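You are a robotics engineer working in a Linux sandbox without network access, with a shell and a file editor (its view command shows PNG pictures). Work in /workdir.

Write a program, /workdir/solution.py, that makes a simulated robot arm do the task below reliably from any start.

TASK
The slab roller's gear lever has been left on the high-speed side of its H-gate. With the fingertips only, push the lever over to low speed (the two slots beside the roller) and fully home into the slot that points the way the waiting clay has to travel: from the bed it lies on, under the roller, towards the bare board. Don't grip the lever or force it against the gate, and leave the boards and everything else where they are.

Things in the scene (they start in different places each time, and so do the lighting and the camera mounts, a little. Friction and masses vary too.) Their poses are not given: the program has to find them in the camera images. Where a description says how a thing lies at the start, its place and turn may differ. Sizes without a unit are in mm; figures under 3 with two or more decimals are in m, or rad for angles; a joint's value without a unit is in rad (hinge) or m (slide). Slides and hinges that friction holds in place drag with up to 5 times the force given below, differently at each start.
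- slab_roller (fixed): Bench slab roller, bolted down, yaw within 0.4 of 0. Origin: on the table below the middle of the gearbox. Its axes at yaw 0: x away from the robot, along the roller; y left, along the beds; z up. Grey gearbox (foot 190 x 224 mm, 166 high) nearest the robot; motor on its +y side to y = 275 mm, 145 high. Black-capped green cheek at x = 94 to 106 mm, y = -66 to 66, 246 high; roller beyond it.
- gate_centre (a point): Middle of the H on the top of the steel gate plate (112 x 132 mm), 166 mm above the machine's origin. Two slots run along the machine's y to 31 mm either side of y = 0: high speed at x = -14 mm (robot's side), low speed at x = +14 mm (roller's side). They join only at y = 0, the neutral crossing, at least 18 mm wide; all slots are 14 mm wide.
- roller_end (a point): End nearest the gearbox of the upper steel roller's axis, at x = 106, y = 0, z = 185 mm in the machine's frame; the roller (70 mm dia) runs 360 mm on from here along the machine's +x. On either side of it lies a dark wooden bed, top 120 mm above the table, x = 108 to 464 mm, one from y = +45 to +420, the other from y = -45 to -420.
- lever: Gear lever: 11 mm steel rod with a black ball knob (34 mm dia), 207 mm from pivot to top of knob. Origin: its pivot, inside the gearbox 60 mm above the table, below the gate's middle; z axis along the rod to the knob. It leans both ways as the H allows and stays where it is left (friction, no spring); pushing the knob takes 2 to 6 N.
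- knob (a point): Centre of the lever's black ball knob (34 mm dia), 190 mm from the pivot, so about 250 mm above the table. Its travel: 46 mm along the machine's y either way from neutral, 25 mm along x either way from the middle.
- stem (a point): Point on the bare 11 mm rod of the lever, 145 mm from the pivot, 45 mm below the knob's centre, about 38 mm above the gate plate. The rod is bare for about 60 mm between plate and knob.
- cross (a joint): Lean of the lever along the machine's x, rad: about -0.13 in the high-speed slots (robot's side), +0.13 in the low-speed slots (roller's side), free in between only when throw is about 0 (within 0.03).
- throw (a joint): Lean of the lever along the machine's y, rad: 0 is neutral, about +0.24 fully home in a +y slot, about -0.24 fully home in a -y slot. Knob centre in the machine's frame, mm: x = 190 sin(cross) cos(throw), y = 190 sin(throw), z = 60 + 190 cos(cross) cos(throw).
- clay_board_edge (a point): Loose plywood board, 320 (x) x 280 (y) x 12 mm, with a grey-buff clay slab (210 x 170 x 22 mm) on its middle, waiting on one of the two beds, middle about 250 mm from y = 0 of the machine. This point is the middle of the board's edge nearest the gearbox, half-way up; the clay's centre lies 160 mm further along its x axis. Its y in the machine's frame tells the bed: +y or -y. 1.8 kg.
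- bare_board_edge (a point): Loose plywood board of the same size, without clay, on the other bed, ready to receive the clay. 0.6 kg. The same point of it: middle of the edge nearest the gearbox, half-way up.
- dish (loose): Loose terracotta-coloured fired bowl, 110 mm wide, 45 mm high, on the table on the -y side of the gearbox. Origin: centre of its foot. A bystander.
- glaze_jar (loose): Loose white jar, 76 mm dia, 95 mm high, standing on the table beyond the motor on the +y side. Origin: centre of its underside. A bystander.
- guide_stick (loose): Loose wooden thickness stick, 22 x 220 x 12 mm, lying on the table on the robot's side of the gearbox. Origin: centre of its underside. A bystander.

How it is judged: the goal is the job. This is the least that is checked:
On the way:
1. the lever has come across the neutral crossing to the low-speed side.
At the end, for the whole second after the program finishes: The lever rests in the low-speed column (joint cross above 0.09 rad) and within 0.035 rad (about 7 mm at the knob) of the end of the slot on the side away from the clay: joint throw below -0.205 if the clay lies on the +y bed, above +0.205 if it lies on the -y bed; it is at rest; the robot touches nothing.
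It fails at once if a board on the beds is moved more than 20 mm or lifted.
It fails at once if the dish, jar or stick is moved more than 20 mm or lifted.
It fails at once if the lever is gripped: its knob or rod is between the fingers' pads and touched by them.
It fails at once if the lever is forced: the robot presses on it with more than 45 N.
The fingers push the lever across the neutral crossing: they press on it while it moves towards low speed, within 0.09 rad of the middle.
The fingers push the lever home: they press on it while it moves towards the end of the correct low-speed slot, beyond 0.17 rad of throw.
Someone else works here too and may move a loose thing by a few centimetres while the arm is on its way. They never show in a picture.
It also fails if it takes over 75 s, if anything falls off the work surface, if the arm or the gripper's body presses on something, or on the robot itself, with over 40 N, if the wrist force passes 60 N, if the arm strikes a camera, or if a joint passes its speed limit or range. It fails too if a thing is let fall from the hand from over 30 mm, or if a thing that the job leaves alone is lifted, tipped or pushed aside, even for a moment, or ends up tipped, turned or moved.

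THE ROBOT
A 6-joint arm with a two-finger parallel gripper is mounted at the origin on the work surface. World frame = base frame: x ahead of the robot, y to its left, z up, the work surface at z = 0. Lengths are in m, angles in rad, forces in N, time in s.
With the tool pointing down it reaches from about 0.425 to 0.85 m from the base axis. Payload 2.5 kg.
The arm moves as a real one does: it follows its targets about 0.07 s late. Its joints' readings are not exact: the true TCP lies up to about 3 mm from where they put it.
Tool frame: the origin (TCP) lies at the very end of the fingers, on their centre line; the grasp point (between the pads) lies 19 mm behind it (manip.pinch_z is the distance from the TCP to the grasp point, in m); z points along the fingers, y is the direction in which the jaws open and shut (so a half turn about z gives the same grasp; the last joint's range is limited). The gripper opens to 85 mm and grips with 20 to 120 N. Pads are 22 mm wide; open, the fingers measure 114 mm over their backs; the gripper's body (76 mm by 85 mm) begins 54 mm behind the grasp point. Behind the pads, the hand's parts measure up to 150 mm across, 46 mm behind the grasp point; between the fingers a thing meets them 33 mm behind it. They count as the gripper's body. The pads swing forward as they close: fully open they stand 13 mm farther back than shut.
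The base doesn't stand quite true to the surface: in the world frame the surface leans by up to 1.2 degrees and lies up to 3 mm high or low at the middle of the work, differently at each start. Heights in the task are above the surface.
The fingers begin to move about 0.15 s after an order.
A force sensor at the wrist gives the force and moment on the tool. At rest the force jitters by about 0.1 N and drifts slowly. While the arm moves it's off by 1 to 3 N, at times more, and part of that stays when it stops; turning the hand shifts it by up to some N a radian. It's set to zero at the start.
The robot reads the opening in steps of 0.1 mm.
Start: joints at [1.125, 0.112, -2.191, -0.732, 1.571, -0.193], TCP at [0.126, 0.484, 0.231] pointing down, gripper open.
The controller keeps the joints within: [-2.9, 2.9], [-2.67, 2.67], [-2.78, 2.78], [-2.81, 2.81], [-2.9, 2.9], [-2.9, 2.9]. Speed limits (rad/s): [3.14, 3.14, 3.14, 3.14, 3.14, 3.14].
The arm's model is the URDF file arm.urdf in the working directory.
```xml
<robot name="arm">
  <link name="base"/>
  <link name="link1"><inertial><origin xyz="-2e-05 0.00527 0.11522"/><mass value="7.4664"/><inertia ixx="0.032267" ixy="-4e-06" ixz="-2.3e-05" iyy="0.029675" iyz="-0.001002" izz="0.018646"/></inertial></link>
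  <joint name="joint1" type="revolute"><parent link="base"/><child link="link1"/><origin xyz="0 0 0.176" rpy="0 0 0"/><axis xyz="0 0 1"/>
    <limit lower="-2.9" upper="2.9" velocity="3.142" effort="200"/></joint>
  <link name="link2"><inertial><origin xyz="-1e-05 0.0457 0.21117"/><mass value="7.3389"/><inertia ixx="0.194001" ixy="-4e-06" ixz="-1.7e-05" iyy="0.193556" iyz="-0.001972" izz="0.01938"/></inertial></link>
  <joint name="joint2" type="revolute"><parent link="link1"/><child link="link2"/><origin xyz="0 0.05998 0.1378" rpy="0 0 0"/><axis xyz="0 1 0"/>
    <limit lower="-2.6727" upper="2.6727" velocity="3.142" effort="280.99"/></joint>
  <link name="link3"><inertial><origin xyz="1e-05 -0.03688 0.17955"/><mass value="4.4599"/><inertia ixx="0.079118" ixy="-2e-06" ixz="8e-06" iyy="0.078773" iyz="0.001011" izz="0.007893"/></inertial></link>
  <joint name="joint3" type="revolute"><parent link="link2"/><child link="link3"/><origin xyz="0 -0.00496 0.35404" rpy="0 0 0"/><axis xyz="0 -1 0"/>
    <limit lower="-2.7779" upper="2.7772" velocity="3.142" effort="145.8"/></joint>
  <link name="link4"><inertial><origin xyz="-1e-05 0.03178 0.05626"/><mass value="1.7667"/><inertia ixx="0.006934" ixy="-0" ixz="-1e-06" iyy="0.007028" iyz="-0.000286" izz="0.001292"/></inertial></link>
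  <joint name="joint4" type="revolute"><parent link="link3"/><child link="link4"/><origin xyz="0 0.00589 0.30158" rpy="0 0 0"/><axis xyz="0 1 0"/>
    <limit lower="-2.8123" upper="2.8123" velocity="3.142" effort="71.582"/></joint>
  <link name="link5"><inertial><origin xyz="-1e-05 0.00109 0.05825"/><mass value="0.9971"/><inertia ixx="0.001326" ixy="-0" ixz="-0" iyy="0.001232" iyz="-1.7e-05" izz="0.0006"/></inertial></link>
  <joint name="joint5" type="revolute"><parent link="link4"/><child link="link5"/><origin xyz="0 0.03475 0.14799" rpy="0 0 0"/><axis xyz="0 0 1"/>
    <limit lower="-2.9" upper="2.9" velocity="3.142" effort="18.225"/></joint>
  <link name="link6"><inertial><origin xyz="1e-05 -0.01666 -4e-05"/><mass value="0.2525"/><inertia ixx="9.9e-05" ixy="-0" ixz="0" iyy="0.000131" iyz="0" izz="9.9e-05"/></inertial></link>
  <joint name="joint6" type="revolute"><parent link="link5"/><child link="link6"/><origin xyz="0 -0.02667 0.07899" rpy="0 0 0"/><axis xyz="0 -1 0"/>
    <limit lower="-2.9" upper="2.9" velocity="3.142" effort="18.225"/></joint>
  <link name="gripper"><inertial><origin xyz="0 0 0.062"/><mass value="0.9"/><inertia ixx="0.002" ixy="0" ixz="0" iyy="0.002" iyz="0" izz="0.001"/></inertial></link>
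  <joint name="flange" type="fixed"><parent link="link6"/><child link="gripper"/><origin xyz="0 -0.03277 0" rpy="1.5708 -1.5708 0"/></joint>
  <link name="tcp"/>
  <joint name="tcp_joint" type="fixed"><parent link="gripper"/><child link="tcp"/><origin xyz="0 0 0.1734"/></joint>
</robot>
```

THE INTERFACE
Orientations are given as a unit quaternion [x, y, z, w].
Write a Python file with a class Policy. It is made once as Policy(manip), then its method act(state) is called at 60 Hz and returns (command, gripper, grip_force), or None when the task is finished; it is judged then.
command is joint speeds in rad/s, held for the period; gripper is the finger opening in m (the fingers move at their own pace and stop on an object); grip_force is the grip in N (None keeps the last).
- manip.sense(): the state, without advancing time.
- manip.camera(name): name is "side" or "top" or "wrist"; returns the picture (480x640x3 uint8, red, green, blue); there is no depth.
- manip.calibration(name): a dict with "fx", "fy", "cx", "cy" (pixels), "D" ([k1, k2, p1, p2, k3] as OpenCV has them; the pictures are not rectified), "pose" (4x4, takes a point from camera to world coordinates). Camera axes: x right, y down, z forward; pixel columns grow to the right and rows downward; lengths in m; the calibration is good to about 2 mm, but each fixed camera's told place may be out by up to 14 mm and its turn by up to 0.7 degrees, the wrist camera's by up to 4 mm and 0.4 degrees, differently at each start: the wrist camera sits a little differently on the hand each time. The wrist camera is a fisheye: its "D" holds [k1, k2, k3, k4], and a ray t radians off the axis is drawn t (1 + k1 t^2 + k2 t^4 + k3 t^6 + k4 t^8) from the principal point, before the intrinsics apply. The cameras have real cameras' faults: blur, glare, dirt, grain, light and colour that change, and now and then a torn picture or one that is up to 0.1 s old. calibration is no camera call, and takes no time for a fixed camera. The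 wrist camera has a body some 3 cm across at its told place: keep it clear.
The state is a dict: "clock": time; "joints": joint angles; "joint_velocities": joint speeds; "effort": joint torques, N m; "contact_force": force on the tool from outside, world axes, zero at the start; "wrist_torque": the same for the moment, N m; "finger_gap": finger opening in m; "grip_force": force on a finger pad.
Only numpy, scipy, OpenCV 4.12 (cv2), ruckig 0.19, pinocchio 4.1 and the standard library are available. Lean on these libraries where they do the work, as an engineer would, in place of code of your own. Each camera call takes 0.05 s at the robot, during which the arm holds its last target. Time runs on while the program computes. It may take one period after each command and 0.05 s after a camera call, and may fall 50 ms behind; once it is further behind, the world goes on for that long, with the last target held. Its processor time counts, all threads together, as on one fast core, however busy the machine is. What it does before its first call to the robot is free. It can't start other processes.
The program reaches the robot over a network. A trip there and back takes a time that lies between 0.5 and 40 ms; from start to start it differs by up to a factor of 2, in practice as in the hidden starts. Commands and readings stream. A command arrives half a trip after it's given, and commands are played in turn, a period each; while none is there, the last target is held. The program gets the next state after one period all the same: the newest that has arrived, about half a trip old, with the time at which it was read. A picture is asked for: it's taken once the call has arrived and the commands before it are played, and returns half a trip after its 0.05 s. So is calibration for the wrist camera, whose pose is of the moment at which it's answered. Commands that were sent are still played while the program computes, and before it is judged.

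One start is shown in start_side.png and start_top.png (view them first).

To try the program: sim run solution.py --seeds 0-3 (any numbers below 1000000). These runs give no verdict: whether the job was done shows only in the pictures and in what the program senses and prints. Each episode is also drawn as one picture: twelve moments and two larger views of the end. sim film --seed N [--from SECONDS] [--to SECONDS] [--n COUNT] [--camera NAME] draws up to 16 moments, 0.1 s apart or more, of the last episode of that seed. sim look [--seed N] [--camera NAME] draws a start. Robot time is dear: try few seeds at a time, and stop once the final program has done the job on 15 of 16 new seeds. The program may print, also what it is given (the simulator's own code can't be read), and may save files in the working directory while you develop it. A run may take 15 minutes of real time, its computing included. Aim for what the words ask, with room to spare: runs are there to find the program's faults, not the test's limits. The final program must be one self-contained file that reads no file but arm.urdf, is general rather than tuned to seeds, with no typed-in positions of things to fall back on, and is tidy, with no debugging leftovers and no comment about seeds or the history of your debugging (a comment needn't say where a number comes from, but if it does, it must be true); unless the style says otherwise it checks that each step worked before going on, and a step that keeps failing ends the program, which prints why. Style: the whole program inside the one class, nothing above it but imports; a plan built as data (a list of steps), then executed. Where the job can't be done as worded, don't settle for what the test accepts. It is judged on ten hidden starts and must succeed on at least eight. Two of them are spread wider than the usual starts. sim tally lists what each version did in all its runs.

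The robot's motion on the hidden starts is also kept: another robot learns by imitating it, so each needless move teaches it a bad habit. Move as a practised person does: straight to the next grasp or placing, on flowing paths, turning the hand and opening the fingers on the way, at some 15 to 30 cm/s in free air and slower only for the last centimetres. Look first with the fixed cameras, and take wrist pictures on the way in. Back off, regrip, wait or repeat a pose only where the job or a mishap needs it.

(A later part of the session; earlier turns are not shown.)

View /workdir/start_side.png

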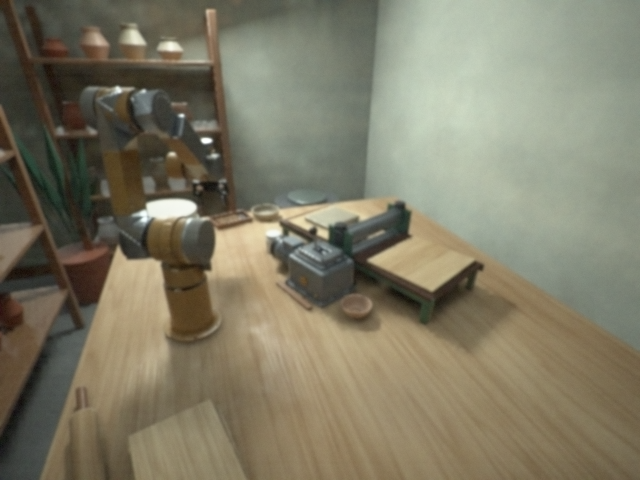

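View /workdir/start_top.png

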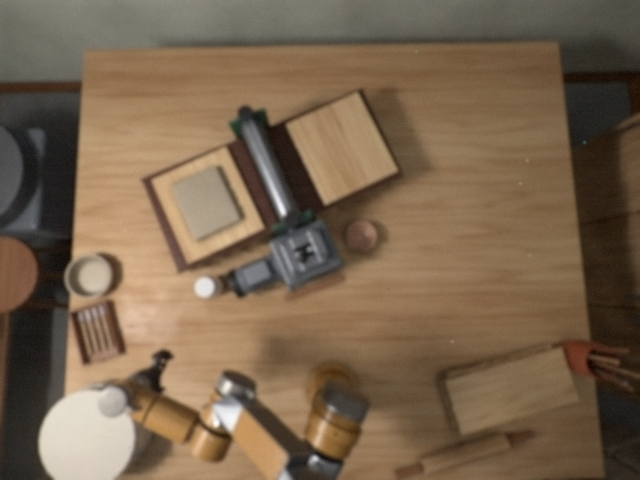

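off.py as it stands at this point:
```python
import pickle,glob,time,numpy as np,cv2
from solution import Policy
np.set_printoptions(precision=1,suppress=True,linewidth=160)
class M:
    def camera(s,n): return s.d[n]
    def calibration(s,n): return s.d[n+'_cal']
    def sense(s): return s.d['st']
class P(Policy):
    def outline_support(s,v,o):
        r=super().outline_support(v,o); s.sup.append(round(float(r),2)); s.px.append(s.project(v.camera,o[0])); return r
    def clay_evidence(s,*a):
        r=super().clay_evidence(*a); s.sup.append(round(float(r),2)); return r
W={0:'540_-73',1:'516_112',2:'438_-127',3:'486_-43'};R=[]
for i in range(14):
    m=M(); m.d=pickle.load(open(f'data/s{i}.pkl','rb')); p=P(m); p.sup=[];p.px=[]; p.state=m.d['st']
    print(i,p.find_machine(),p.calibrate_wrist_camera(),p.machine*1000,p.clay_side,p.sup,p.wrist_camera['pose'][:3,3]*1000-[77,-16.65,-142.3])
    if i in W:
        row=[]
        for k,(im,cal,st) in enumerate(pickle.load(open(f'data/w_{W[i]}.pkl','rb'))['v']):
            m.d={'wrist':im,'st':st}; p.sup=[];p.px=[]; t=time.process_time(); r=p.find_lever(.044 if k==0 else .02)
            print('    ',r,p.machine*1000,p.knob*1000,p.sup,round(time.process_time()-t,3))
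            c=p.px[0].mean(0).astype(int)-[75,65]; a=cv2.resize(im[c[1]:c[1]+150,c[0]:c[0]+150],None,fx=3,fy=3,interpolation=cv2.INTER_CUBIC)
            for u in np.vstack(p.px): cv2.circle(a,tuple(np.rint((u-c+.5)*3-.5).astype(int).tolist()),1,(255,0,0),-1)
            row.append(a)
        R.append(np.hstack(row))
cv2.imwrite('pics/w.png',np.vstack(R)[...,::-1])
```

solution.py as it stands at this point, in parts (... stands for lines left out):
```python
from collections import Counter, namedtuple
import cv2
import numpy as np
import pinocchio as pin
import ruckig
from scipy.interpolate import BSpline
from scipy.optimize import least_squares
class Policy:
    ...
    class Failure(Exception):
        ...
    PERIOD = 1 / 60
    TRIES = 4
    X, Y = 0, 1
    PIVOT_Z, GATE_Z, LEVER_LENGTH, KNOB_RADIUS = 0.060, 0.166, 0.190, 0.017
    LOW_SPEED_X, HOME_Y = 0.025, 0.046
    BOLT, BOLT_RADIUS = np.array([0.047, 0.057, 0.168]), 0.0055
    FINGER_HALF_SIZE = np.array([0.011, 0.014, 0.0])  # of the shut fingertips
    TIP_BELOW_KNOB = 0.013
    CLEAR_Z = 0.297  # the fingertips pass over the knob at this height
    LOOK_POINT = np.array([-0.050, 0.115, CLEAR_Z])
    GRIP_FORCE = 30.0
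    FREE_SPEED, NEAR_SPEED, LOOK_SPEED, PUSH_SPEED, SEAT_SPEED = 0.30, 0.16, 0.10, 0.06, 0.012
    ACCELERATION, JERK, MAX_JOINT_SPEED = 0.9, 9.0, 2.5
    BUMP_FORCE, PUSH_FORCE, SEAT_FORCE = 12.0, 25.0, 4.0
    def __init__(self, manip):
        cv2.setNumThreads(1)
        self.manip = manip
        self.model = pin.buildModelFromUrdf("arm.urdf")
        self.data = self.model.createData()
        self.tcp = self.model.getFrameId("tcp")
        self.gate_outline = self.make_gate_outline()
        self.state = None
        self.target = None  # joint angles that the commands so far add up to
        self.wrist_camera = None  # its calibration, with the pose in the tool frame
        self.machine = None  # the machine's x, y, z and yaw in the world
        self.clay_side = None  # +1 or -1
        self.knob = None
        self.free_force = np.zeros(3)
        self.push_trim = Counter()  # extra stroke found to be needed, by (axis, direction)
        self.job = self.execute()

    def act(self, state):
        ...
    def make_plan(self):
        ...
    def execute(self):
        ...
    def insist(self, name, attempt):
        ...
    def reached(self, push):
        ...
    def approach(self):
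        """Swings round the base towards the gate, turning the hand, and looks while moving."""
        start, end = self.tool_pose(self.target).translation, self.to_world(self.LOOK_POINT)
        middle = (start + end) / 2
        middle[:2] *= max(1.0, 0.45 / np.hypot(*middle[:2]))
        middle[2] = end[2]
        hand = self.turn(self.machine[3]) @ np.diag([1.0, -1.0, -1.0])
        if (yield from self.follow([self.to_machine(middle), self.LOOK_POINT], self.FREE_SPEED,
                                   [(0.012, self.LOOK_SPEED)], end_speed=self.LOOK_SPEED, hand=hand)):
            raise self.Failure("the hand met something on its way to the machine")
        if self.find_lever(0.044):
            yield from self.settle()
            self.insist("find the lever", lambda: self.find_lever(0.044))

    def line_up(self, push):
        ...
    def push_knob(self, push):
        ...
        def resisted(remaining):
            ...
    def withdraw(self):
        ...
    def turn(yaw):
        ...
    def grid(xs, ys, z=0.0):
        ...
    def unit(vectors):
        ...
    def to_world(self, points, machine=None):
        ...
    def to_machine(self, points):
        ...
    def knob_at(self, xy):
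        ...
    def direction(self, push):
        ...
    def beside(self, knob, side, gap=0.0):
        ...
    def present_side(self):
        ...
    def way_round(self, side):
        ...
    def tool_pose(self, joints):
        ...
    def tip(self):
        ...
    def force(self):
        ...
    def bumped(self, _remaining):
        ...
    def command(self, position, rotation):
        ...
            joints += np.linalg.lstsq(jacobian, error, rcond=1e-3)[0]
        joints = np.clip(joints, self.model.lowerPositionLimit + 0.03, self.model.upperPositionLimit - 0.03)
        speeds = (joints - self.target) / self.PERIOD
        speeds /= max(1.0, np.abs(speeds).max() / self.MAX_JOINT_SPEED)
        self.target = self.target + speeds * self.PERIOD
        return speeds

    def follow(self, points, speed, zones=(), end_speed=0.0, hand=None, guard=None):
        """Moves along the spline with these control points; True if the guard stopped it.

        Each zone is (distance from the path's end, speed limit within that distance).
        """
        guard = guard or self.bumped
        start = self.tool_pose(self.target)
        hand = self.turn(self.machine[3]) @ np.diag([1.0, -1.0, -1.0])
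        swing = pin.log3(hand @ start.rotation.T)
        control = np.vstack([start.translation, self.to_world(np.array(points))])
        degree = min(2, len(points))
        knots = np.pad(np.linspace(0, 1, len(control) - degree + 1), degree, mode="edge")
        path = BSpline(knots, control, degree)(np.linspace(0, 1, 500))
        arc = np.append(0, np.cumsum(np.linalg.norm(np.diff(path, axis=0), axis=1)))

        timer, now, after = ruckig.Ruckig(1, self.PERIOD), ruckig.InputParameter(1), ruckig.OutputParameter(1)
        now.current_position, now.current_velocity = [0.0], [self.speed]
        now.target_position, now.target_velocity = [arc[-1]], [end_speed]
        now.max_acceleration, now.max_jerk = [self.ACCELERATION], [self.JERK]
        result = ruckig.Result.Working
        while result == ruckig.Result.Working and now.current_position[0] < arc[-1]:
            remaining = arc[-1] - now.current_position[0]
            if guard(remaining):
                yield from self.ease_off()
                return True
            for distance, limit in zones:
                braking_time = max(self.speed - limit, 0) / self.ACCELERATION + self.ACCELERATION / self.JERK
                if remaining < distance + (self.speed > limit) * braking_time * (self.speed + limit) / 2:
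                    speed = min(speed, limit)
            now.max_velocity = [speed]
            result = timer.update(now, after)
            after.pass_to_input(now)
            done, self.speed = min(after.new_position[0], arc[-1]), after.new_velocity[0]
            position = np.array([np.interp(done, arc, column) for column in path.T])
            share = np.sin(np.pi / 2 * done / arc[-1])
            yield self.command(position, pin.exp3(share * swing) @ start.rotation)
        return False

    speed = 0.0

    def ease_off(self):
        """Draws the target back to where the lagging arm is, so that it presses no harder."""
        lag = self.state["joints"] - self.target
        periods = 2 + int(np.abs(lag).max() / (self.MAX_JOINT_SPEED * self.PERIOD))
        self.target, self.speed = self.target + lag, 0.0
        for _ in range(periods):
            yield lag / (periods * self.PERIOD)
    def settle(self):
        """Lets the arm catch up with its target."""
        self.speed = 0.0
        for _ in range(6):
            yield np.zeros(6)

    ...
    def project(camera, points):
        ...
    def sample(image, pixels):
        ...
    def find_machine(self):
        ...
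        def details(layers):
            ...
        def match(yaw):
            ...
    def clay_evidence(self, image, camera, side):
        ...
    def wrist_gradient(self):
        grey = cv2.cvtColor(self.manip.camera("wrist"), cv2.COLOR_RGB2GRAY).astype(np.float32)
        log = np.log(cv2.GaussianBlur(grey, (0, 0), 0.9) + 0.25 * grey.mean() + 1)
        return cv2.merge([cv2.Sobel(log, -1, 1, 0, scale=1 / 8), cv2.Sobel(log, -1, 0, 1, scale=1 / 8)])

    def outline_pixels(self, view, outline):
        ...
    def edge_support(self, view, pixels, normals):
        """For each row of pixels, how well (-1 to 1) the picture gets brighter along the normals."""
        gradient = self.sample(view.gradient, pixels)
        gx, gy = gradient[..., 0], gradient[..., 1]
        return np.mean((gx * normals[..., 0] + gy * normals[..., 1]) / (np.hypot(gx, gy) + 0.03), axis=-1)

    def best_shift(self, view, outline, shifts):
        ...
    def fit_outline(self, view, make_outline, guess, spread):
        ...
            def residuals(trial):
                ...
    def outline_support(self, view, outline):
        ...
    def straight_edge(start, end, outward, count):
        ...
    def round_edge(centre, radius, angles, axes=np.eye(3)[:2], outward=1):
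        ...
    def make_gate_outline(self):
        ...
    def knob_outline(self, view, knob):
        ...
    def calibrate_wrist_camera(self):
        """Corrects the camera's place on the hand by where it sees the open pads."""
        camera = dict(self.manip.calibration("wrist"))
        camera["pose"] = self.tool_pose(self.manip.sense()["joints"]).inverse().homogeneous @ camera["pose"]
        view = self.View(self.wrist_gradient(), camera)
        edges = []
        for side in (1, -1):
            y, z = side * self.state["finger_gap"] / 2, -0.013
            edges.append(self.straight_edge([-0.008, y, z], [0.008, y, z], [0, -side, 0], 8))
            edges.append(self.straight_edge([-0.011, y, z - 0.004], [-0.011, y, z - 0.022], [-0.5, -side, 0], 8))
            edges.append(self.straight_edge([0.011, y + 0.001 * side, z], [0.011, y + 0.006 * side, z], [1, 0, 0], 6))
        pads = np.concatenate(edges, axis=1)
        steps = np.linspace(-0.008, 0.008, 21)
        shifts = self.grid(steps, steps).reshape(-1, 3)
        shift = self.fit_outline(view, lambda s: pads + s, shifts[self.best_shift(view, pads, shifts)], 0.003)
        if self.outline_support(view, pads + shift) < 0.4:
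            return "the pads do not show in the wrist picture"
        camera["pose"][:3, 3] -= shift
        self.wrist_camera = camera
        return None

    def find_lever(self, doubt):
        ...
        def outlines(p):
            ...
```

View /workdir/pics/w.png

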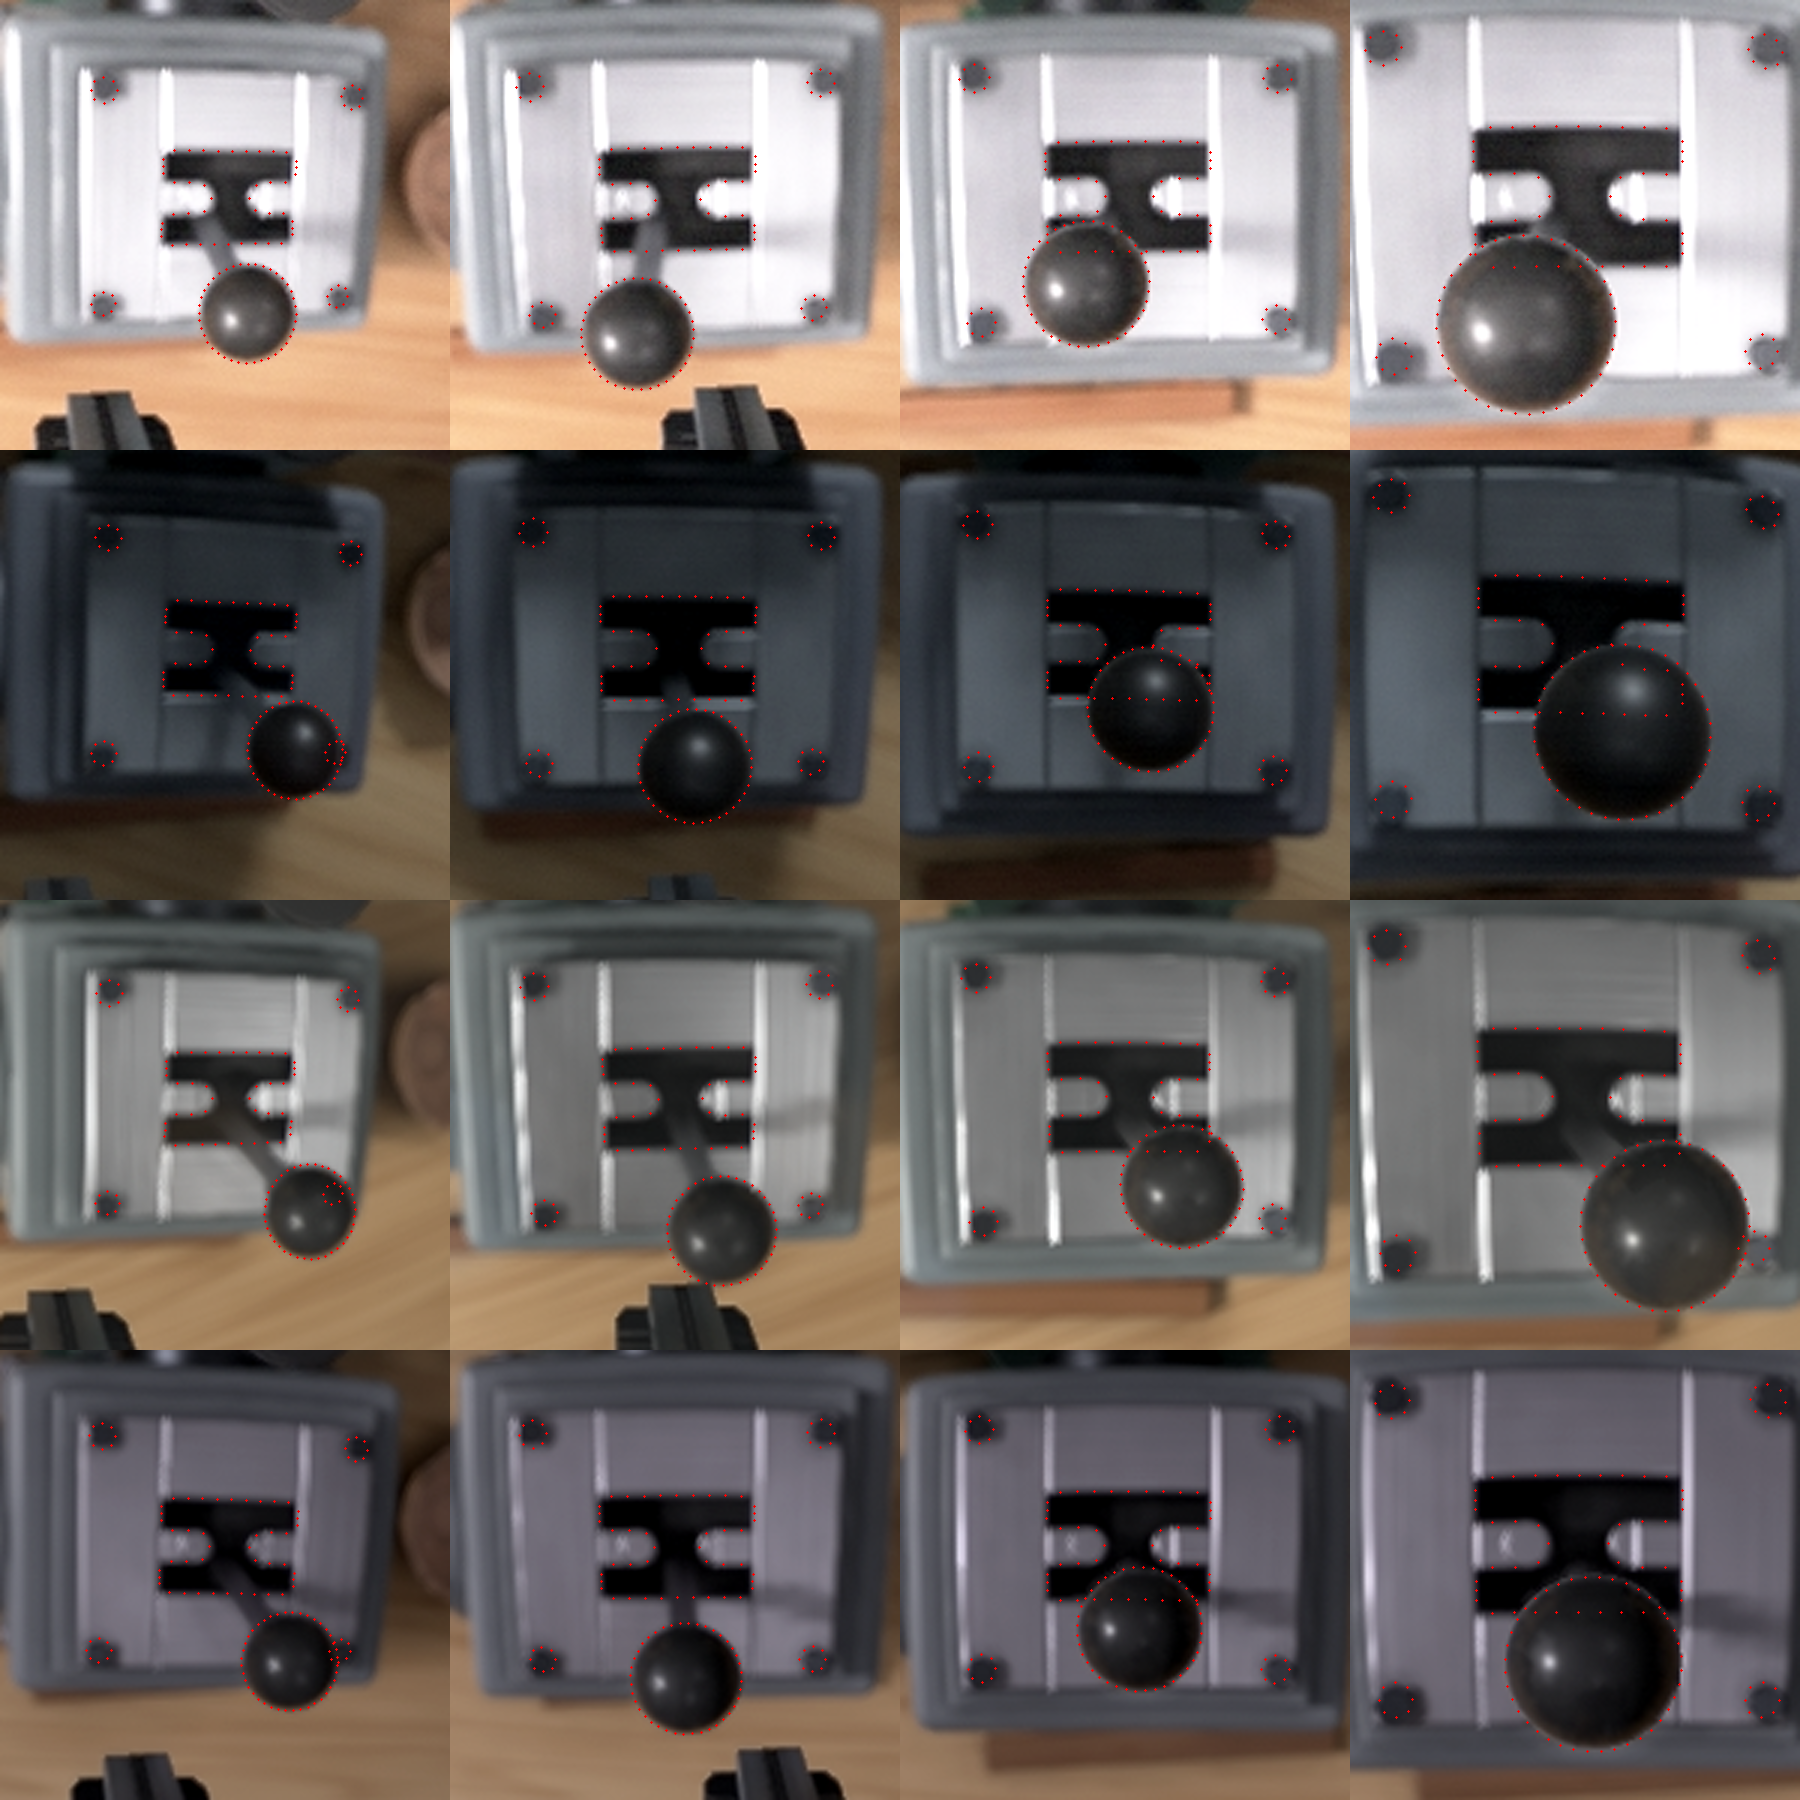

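```bash
cd /workdir; cat > off2.py <<'E'
import pickle,glob,time,numpy as np,cv2
from solution import Policy
np.set_printoptions(precision=2,suppress=True,linewidth=200)
class M:
    def camera(s,n): return s.d[n]
    def calibration(s,n): return s.d[n+'_cal']
    def sense(s): return s.d['st']
class P(Policy):
    def outline_support(s,v,o):
        r=super().outline_support(v,o); s.sup.append(r); return r
    def wrist_gradient(s):
        g=s.manip.camera('wrist').astype(np.float32)@np.float32(s.w)
        g=cv2.GaussianBlur(g,(0,0),s.sg); n=cv2.blur(g,(9,9))+.25*g.mean()+1
        return cv2.merge([cv2.Sobel(g,-1,1,0,scale=1/8)/n,cv2.Sobel(g,-1,0,1,scale=1/8)/n])
W={0:'540_-73',1:'516_112',2:'438_-127',3:'486_-43'}
for w in ((.3,.6,.1),(0,.4,.6),(0,0,1)):
  for sg in (.9,1.3):
    S=[];Z=[]
    for i in W:
        m=M(); m.d=pickle.load(open(f'data/s{i}.pkl','rb')); p=P(m); p.sup=[];p.w=w;p.sg=sg; p.state=m.d['st']; p.find_machine();p.calibrate_wrist_camera(); z=[]
        for k,(im,cal,st) in enumerate(pickle.load(open(f'data/w_{W[i]}.pkl','rb'))['v']):
            m.d={'wrist':im,'st':st}; p.sup=[]; p.find_lever(.044 if k==0 else .02); S.append(p.sup); z.append(np.r_[p.machine,p.knob[:2]]*1000)
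        Z.append(z)
    S=np.array(S); print(w,sg,S[:,0].min().round(2),S[:,1],np.std(Z,1).mean(0),np.mean(Z,1)[:,4])
E
python3 off2.py
```

```text
(0.3, 0.6, 0.1) 0.9 0.58 [0.83 0.82 0.58 0.59 0.83 0.81 0.4  0.52 0.83 0.76 0.61 0.66 0.82 0.84 0.27 0.39] [0.44 0.28 0.56 2.96 0.24 0.18] [-23.85 -22.76 -23.8  -25.98]
(0.3, 0.6, 0.1) 1.3 0.58 [0.82 0.81 0.61 0.6  0.82 0.79 0.4  0.54 0.81 0.75 0.65 0.66 0.81 0.83 0.31 0.55] [0.49 0.33 0.83 3.14 0.42 0.27] [-23.99 -22.78 -23.83 -26.13]
(0, 0.4, 0.6) 0.9 0.57 [0.83 0.82 0.6  0.61 0.84 0.8  0.42 0.55 0.83 0.76 0.62 0.68 0.83 0.84 0.3  0.45] [0.44 0.28 0.5  3.15 0.19 0.18] [-23.94 -22.83 -23.88 -26.14]
(0, 0.4, 0.6) 1.3 0.57 [0.82 0.8  0.63 0.63 0.83 0.79 0.42 0.55 0.81 0.75 0.66 0.68 0.82 0.83 0.32 0.45] [0.5  0.33 0.74 3.26 0.34 0.27] [-24.06 -22.77 -23.94 -26.19]
(0, 0, 1) 0.9 0.57 [0.83 0.81 0.61 0.63 0.84 0.8  0.43 0.54 0.83 0.76 0.63 0.68 0.84 0.84 0.33 0.48] [0.44 0.28 0.47 3.16 0.19 0.18] [-23.97 -22.8  -23.92 -26.21]
(0, 0, 1) 1.3 0.57 [0.81 0.79 0.65 0.65 0.83 0.79 0.43 0.55 0.81 0.74 0.68 0.69 0.82 0.83 0.33 0.49] [0.5  0.31 0.62 3.4  0.3  0.26] [-24.09 -22.73 -24.01 -26.26]
```

```bash
cd /workdir; python3 - <<'E'
s=open('solution.py').read()
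def rep(a,b):
    global s
    assert s.count(a)==1,a; s=s.replace(a,b)
rep('''        grey = cv2.cvtColor(self.manip.camera("wrist"), cv2.COLOR_RGB2GRAY).astype(np.float32)
        log = np.log(cv2.GaussianBlur(grey, (0, 0), 0.9) + 0.25 * grey.mean() + 1)
        return cv2.merge([cv2.Sobel(log, -1, 1, 0, scale=1 / 8), cv2.Sobel(log, -1, 0, 1, scale=1 / 8)])
''','''        """Relative brightness gradient; red is left out, since the knob's rim mirrors the table."""
        grey = cv2.transform(self.manip.camera("wrist").astype(np.float32), np.array([[0.0, 0.4, 0.6]]))
        grey = cv2.GaussianBlur(grey, (0, 0), 0.9)
        level = 8 * (cv2.blur(grey, (9, 9)) + 0.25 * grey.mean() + 1)
        return cv2.merge([cv2.Sobel(grey, -1, 1, 0) / level, cv2.Sobel(grey, -1, 0, 1) / level])
''')
rep('''        """For each row of pixels, how well (-1 to 1) the picture gets brighter along the normals."""
        gradient = self.sample(view.gradient, pixels)
        gx, gy = gradient[..., 0], gradient[..., 1]
        return np.mean((gx * normals[..., 0] + gy * normals[..., 1]) / (np.hypot(gx, gy) + 0.03), axis=-1)
''','''        """For each row of pixels, how well (up to 1) it lies on edges with these normals.

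        An edge that darkens outwards counts for less, but counts: the slots are darker than the knob.
        """
        (gx, gy), (nx, ny) = cv2.split(self.sample(view.gradient, pixels)), normals.T
        along, across = gx * nx + gy * ny, gx * ny - gy * nx
        return np.mean((np.maximum(along, -0.6 * along) - 0.5 * np.abs(across)) / (np.hypot(gx, gy) + 0.03), axis=-1)
''')
rep('''        hand = self.turn(self.machine[3]) @ np.diag([1.0, -1.0, -1.0])
        if (yield''','''        if (yield''')
rep(', hand=hand',''); rep('hand=None, ',''); rep('    speed = 0.0\n\n','')
rep('''        self.wrist_camera = None ''','''        self.speed = 0.0  # of the target, along its path
        self.wrist_camera = None ''')
rep('pads + shift) < 0.4','pads + shift) < 0.3')
open('solution.py','w').write(s)
E
cat > devtail.py <<'E'

import pickle, time
Base = Policy
class Policy(Base):
    def __init__(s, m):
        class W:
            def camera(_, n): s.im = m.camera(n); s.ims.append((n, s.im, m.sense())); return s.im
            def calibration(_, n): c = m.calibration(n); s.cals[n] = c; return c
            def sense(_): return m.sense()
        s.log=[]; s.looks=[]; s.ims=[]; s.cals={}; s.sup=[]; s.px=[]; s.ph='approach'; s.pk=0
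        super().__init__(W()); np.set_printoptions(precision=1, suppress=True, linewidth=200)
    def outline_support(s, v, o):
        r = super().outline_support(v, o); s.sup.append(round(float(r), 2)); s.px.append(s.project(v.camera, o[0])); return r
    def clay_evidence(s, *a):
        r = super().clay_evidence(*a); s.sup.append(round(float(r), 2)); return r
    def approach(s):
        print('top', s.machine*1000, 'clay', s.clay_side, s.sup, 'cam', s.wrist_camera['pose'][:3,3]*1000-[77,-16.65,-142.3]); return super().approach()
    def push_knob(s, p): s.ph = 'push%d%+.0f' % (p.axis, p.goal*1000); return super().push_knob(p)
    def line_up(s, p): s.ph = 'lineup'; return super().line_up(p)
    def withdraw(s): s.ph = 'withdraw'; return super().withdraw()
    def ease_off(s, *a): print('   guard', s.force()); return super().ease_off(*a)
    def find_lever(s, d):
        s.sup=[]; s.px=[]; r = super().find_lever(d); s.looks.append((s.im, s.px, s.ph))
        if s.knob is None: print(r, s.sup); return r
        tip = s.to_machine(s.tool_pose(s.manip.sense()['joints']).translation)
        print('%.2f %-9s' % (s.state['clock'], s.ph), r or '', 'M', s.machine*1000, 'knob', s.knob[:2]*1000, 'tip-knob', (tip-s.knob)*1000, 'cmd-tip', (s.tip()-tip)*1000, s.sup, 'F', s.force(), 'pk %.1f' % s.pk); s.pk=0
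        return r
    def act(s, st):
        r = super().act(st)
        if s.machine is not None: s.pk = max(s.pk, np.linalg.norm(s.force()))
        s.log.append((st, s.target.copy(), s.ph))
        if r is None:
            f = 'data/r_%d.pkl' % (time.time()*1e6); print('file', f)
            pickle.dump(dict(log=s.log, looks=s.looks, machine=s.machine, free=s.free_force, ims=s.ims, cals=s.cals, clay=s.clay_side), open(f, 'wb'))
        return r
E
cat > go.sh <<'E'
cat solution.py devtail.py > dev.py; sim run dev.py --seeds $1 > run.log; grep -v -e 'drawn, pic' -e ' file data' run.log | sed 's/(forces smoothed.*limit)//'
python3 - <<'P'
import re,os
for s,f in re.findall(r'seed (\d+): (?:(?!\nseed).)*?file (data/\S+)',open('run.log').read(),re.S): os.rename(f,f'data/r{s}.pkl')
P
E
cat > show.py <<'E'
import sys,pickle,cv2,numpy as np
from solution import Policy
R=[]
for s in sys.argv[1:]:
    D=pickle.load(open(f'data/r{s}.pkl','rb')); row=[]
    for im,px,ph in D['looks'][:5]:
        c=np.clip(px[0].mean(0).astype(int)-[100,75],0,[440,280]); a=cv2.resize(im[c[1]:c[1]+200,c[0]:c[0]+200],None,fx=1.4,fy=1.4,interpolation=cv2.INTER_CUBIC); a=(255*(a/a.max())**.7).astype(np.uint8)
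        for u in np.vstack(px): cv2.circle(a,tuple(np.rint((u-c+.5)*1.4-.5).astype(int).tolist()),0,(255,0,0),-1)
        cv2.putText(a,s+' '+ph,(3,14),0,.5,(0,255,0)); row.append(a)
    row+=[np.zeros((280,280,3),np.uint8)]*(5-len(row))
    p=Policy(None); p.machine=D['machine']
    T=np.array([p.to_machine(p.tool_pose(l[0]['joints']).translation) for l in D['log']]); t=np.array([l[0]['clock'] for l in D['log']])
    F=np.array([(l[0]['contact_force']-D['free'])@p.turn(p.machine[3]) for l in D['log']])
    a=np.full((280,560,3),255,np.uint8); v=np.linalg.norm(T[3:]-T[:-3],axis=1)/(t[3:]-t[:-3]+1e-6)
    for y in range(-20,21,10): cv2.line(a,(0,140-y*6),(560,140-y*6),(220,220,220))
    for k,c in enumerate(((255,0,0),(0,160,0),(0,0,255))): cv2.polylines(a,[np.c_[t/t[-1]*560,140-F[:,k]*6].astype(np.int32)],False,c)
    cv2.polylines(a,[np.c_[t[3:]/t[-1]*560,279-v*300].astype(np.int32)],False,(0,0,0))
    cv2.polylines(a,[np.c_[90-T[:,1]*900,40-T[:,0]*900].astype(np.int32)],False,(200,0,200))
    R.append(np.hstack(row+[a]))
cv2.imwrite('pics/w.png',np.vstack(R)[...,::-1])
E
python3 off.py | grep -v '^   '; bash go.sh 0-3; python3 show.py 0 1 2 3
```

View /workdir/pics/w.png

```text
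0 None None [536. -74.   0. 130.] 1.0 [0.21, 0.05, 0.46] [ 5.6 -1.1 -2. ]
1 None None [512. 112.   0. 350.] -1.0 [-0.0, 0.35, 0.54] [ 5.   2.9 -2.4]
2 None None [ 434. -128.    0. -340.] -1.0 [0.02, 0.43, 0.61] [ 6.2 -0.4 -2.5]
3 None None [482. -44.   0.  70.] -1.0 [0.03, 0.32, 0.36] [ 2.1 -0.7 -0.5]
4 None None [ 488.   16.    0. -350.] -1.0 [0.03, 0.37, 0.6] [ 2.2  0.1 -5.2]
5 None None [ 434.  160.    0. -190.] 1.0 [0.23, 0.01, 0.48] [ 0.5 -0.8 -4.6]
6 None None [470. 148.   0.  90.] 1.0 [0.42, 0.02, 0.49] [ 3.8 -0.9 -0.1]
7 None None [ 470.  100.    0. -200.] -1.0 [0.0, 0.35, 0.59] [ 3.2  1.4 -1.3]
8 None None [434. 118.   0. 220.] 1.0 [0.36, -0.02, 0.68] [ 4.1  1.7 -0.7]
9 None None [470. -92.   0. 210.] 1.0 [0.23, 0.01, 0.41] [ 3.4 -1.6 -1.8]
10 None None [ 476. -188.    0. -290.] -1.0 [0.0, 0.33, 0.56] [ 5.7  2.7 -4.8]
11 None None [ 446.  -38.    0. -360.] 1.0 [0.25, 0.02, 0.6] [ 5.7 -0.9 -2.6]
12 None None [ 452.  238.    0. -260.] -1.0 [0.07, 0.34, 0.36] [ 2.3  0.3 -0.8]
13 None None [ 512.   -8.    0. -110.] -1.0 [0.0, 0.44, 0.53] [ 3.3 -2.  -0.7]
seed 0: ran (12.25 s, 0.14 s of it while the program computed)
  peaks : {'wrist_N': 8.93, 'joint_speed': 0.23}
  printed:
    top [536. -74.   0. 130.] clay 1.0 [0.21, 0.05, 0.45] cam [ 5.6 -1.1 -2. ]
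    2.88 approach   M [535.6 -79.3  -1.2 153.2] knob [-24.1  15.4] tip-knob [-19.5 106.9  55. ] cmd-tip [-2.6 -1.  -4.6] [0.66, 0.79] F [ 2.  -2.1 -0.3] pk 5.0
    3.87 lineup     M [533.8 -74.9   1.6 150.2] knob [-24.8  15.9] tip-knob [  6.   41.3 -11.9] cmd-tip [-0.2  0.1 -0.5] [0.67, 0.56] F [0. 0. 0.] pk 5.8
    4.54 push1+0    M [534.2 -74.8   2.5 150.6] knob [-24.5   3.3] tip-knob [ -0.6  29.5 -11.9] cmd-tip [-0.2 -1.8 -2. ] [0.72, 0.45] F [-3.5  5.5  5. ] pk 11.9
    push to neutral: the knob is 3 mm from its goal
    4.97 push1+0    M [534.3 -74.6   3.  151.3] knob [-24.2   0.7] tip-knob [ -0.7  29.  -12.2] cmd-tip [ 0.4 -2.2 -1.3] [0.71, 0.46] F [-4.1  5.4  2.7] pk 8.6
    7.51 push0+25   M [534.3 -75.    2.7 153.3] knob [26.4  0.5] tip-knob [-30.1   1.7 -12.3] cmd-tip [ 0.7 -1.2 -0.3] [0.52, 0.56] F [-4.5  0.1 -0.7] pk 10.5
    10.05 push1-46   M [535.4 -75.8   5.4 156.5] knob [ 24.6 -44.5] tip-knob [  0.8  28.3 -15.1] cmd-tip [-0.1 -1.2 -1.1] [0.53, 0.43] F [2.1 4.5 4.4] pk 10.0
    The lever is home in low speed.
seed 1: ran (10.34 s, 0.18 s of it while the program computed)
  peaks : {'wrist_N': 11.06, 'joint_speed': 0.21}
  printed:
    top [512. 112.   0. 350.] clay -1.0 [-0.0, 0.35, 0.52] cam [ 5.   2.9 -2.5]
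    2.40 approach   M [534.1  98.   -2.1 366.1] knob [-22.9   1.4] tip-knob [-38.1 136.6  55.2] cmd-tip [-2.8 -1.3 -4.7] [0.63, 0.73] F [-2.5  1.7  0.3] pk 3.6
    3.84 lineup     M [530.7 102.3  -0.4 362.3] knob [-23.1   2.4] tip-knob [-40.1  -9.1 -10.1] cmd-tip [-0.3  0.1 -0.4] [0.7, 0.66] F [0. 0. 0.] pk 3.7
    5.72 push0+25   M [530.8 102.3  -0.6 363.7] knob [25.2  1.6] tip-knob [-29.    1.8 -13.3] cmd-tip [ 0.8 -1.   0.6] [0.48, 0.55] F [-5.   0.5  0.6] pk 10.1
    8.15 push1+46   M [531.1 101.1  -0.9 364.1] knob [24.9 44.7] tip-knob [  1.5 -30.5 -10.7] cmd-tip [-1.   2.  -2.5] [0.48, 0.58] F [ 1.5 -7.1  5.4] pk 12.1
    The lever is home in low speed.
seed 2: ran (12.58 s, 0.12 s of it while the program computed)
  peaks : {'wrist_N': 9.46, 'joint_speed': 0.24}
  printed:
    top [ 434. -128.    0. -340.] clay -1.0 [0.02, 0.43, 0.59] cam [ 6.3 -0.4 -2.7]
    2.91 approach   M [ 422.8 -144.3   -5.3 -326.9] knob [-24.   -5.9] tip-knob [-18.6 141.4  55.1] cmd-tip [-0.5 -0.9 -1.3] [0.62, 0.77] F [-2.2  0.3 -0.6] pk 2.9
    4.77 lineup     M [ 423.6 -139.1   -4.3 -321.3] knob [-24.6  -4. ] tip-knob [  2.6 -56.8 -12.6] cmd-tip [-0.1  0.1 -0.1] [0.65, 0.74] F [0. 0. 0.] pk 3.1
    5.43 push1+0    M [ 423.8 -139.6   -3.2 -321.1] knob [-24.4  -0.6] tip-knob [ -0.7 -30.7 -13.5] cmd-tip [ 0.2  0.6 -0.5] [0.67, 0.5] F [-1.6 -5.4  1.9] pk 6.5
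    7.93 push0+25   M [ 423.6 -140.    -3.3 -319.7] knob [25.4 -0.9] tip-knob [-29.8   0.9 -14.1] cmd-tip [ 1.5 -0.1  1.2] [0.51, 0.5] F [-5.2 -1.9 -0.7] pk 9.2
    10.42 push1+46   M [ 423.1 -139.6   -4.6 -321.6] knob [24.3 43.8] tip-knob [  2.5 -30.7 -10.1] cmd-tip [-0.8  1.8 -2.3] [0.41, 0.52] F [-0.3 -7.5  5.5] pk 10.2
    The lever is home in low speed.
seed 3: ran (12.28 s, 0.13 s of it while the program computed)
  peaks : {'wrist_N': 9.39, 'joint_speed': 0.23}
  printed:
    top [482. -44.   0.  70.] clay -1.0 [0.03, 0.32, 0.54] cam [ 3.  -0.7  0.2]
    2.77 approach   M [486.2 -28.6  -6.3  63.2] knob [-26.1  -5.2] tip-knob [-27.1 106.   59.8] cmd-tip [-2.8 -1.4 -4.7] [0.65, 0.77] F [-0.4  0.2 -0.5] pk 3.0
    4.42 lineup     M [484.7 -23.9  -4.   69.4] knob [-26.4  -3.5] tip-knob [  5.3 -57.6 -11.4] cmd-tip [ 0.   0.  -0.1] [0.71, 0.69] F [0. 0. 0.] pk 3.2
    5.12 push1+0    M [485.2 -24.1  -3.6  70.4] knob [-26.6   0.4] tip-knob [ -0.7 -31.4 -12.3] cmd-tip [ 0.4  0.2 -1. ] [0.72, 0.49] F [-0.6 -4.7  0.7] pk 7.1
    7.63 push0+25   M [485.1 -24.7  -4.   71.4] knob [26.1  0.4] tip-knob [-29.6   1.5 -12.4] cmd-tip [ 0.7 -0.8 -0.1] [0.54, 0.58] F [-3.2 -1.1 -1. ] pk 7.2
       guard [ 1.3 -8.   1. ]
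    10.10 push1+46   M [484.5 -24.9  -4.9  70. ] knob [24.5 45. ] tip-knob [  1.4 -31.6 -11.3] cmd-tip [ 0.2 -0.3 -0.1] [0.45, 0.49] F [ 4.7 -8.  -0.4] pk 9.1
    The lever is home in low speed.
4 run
```

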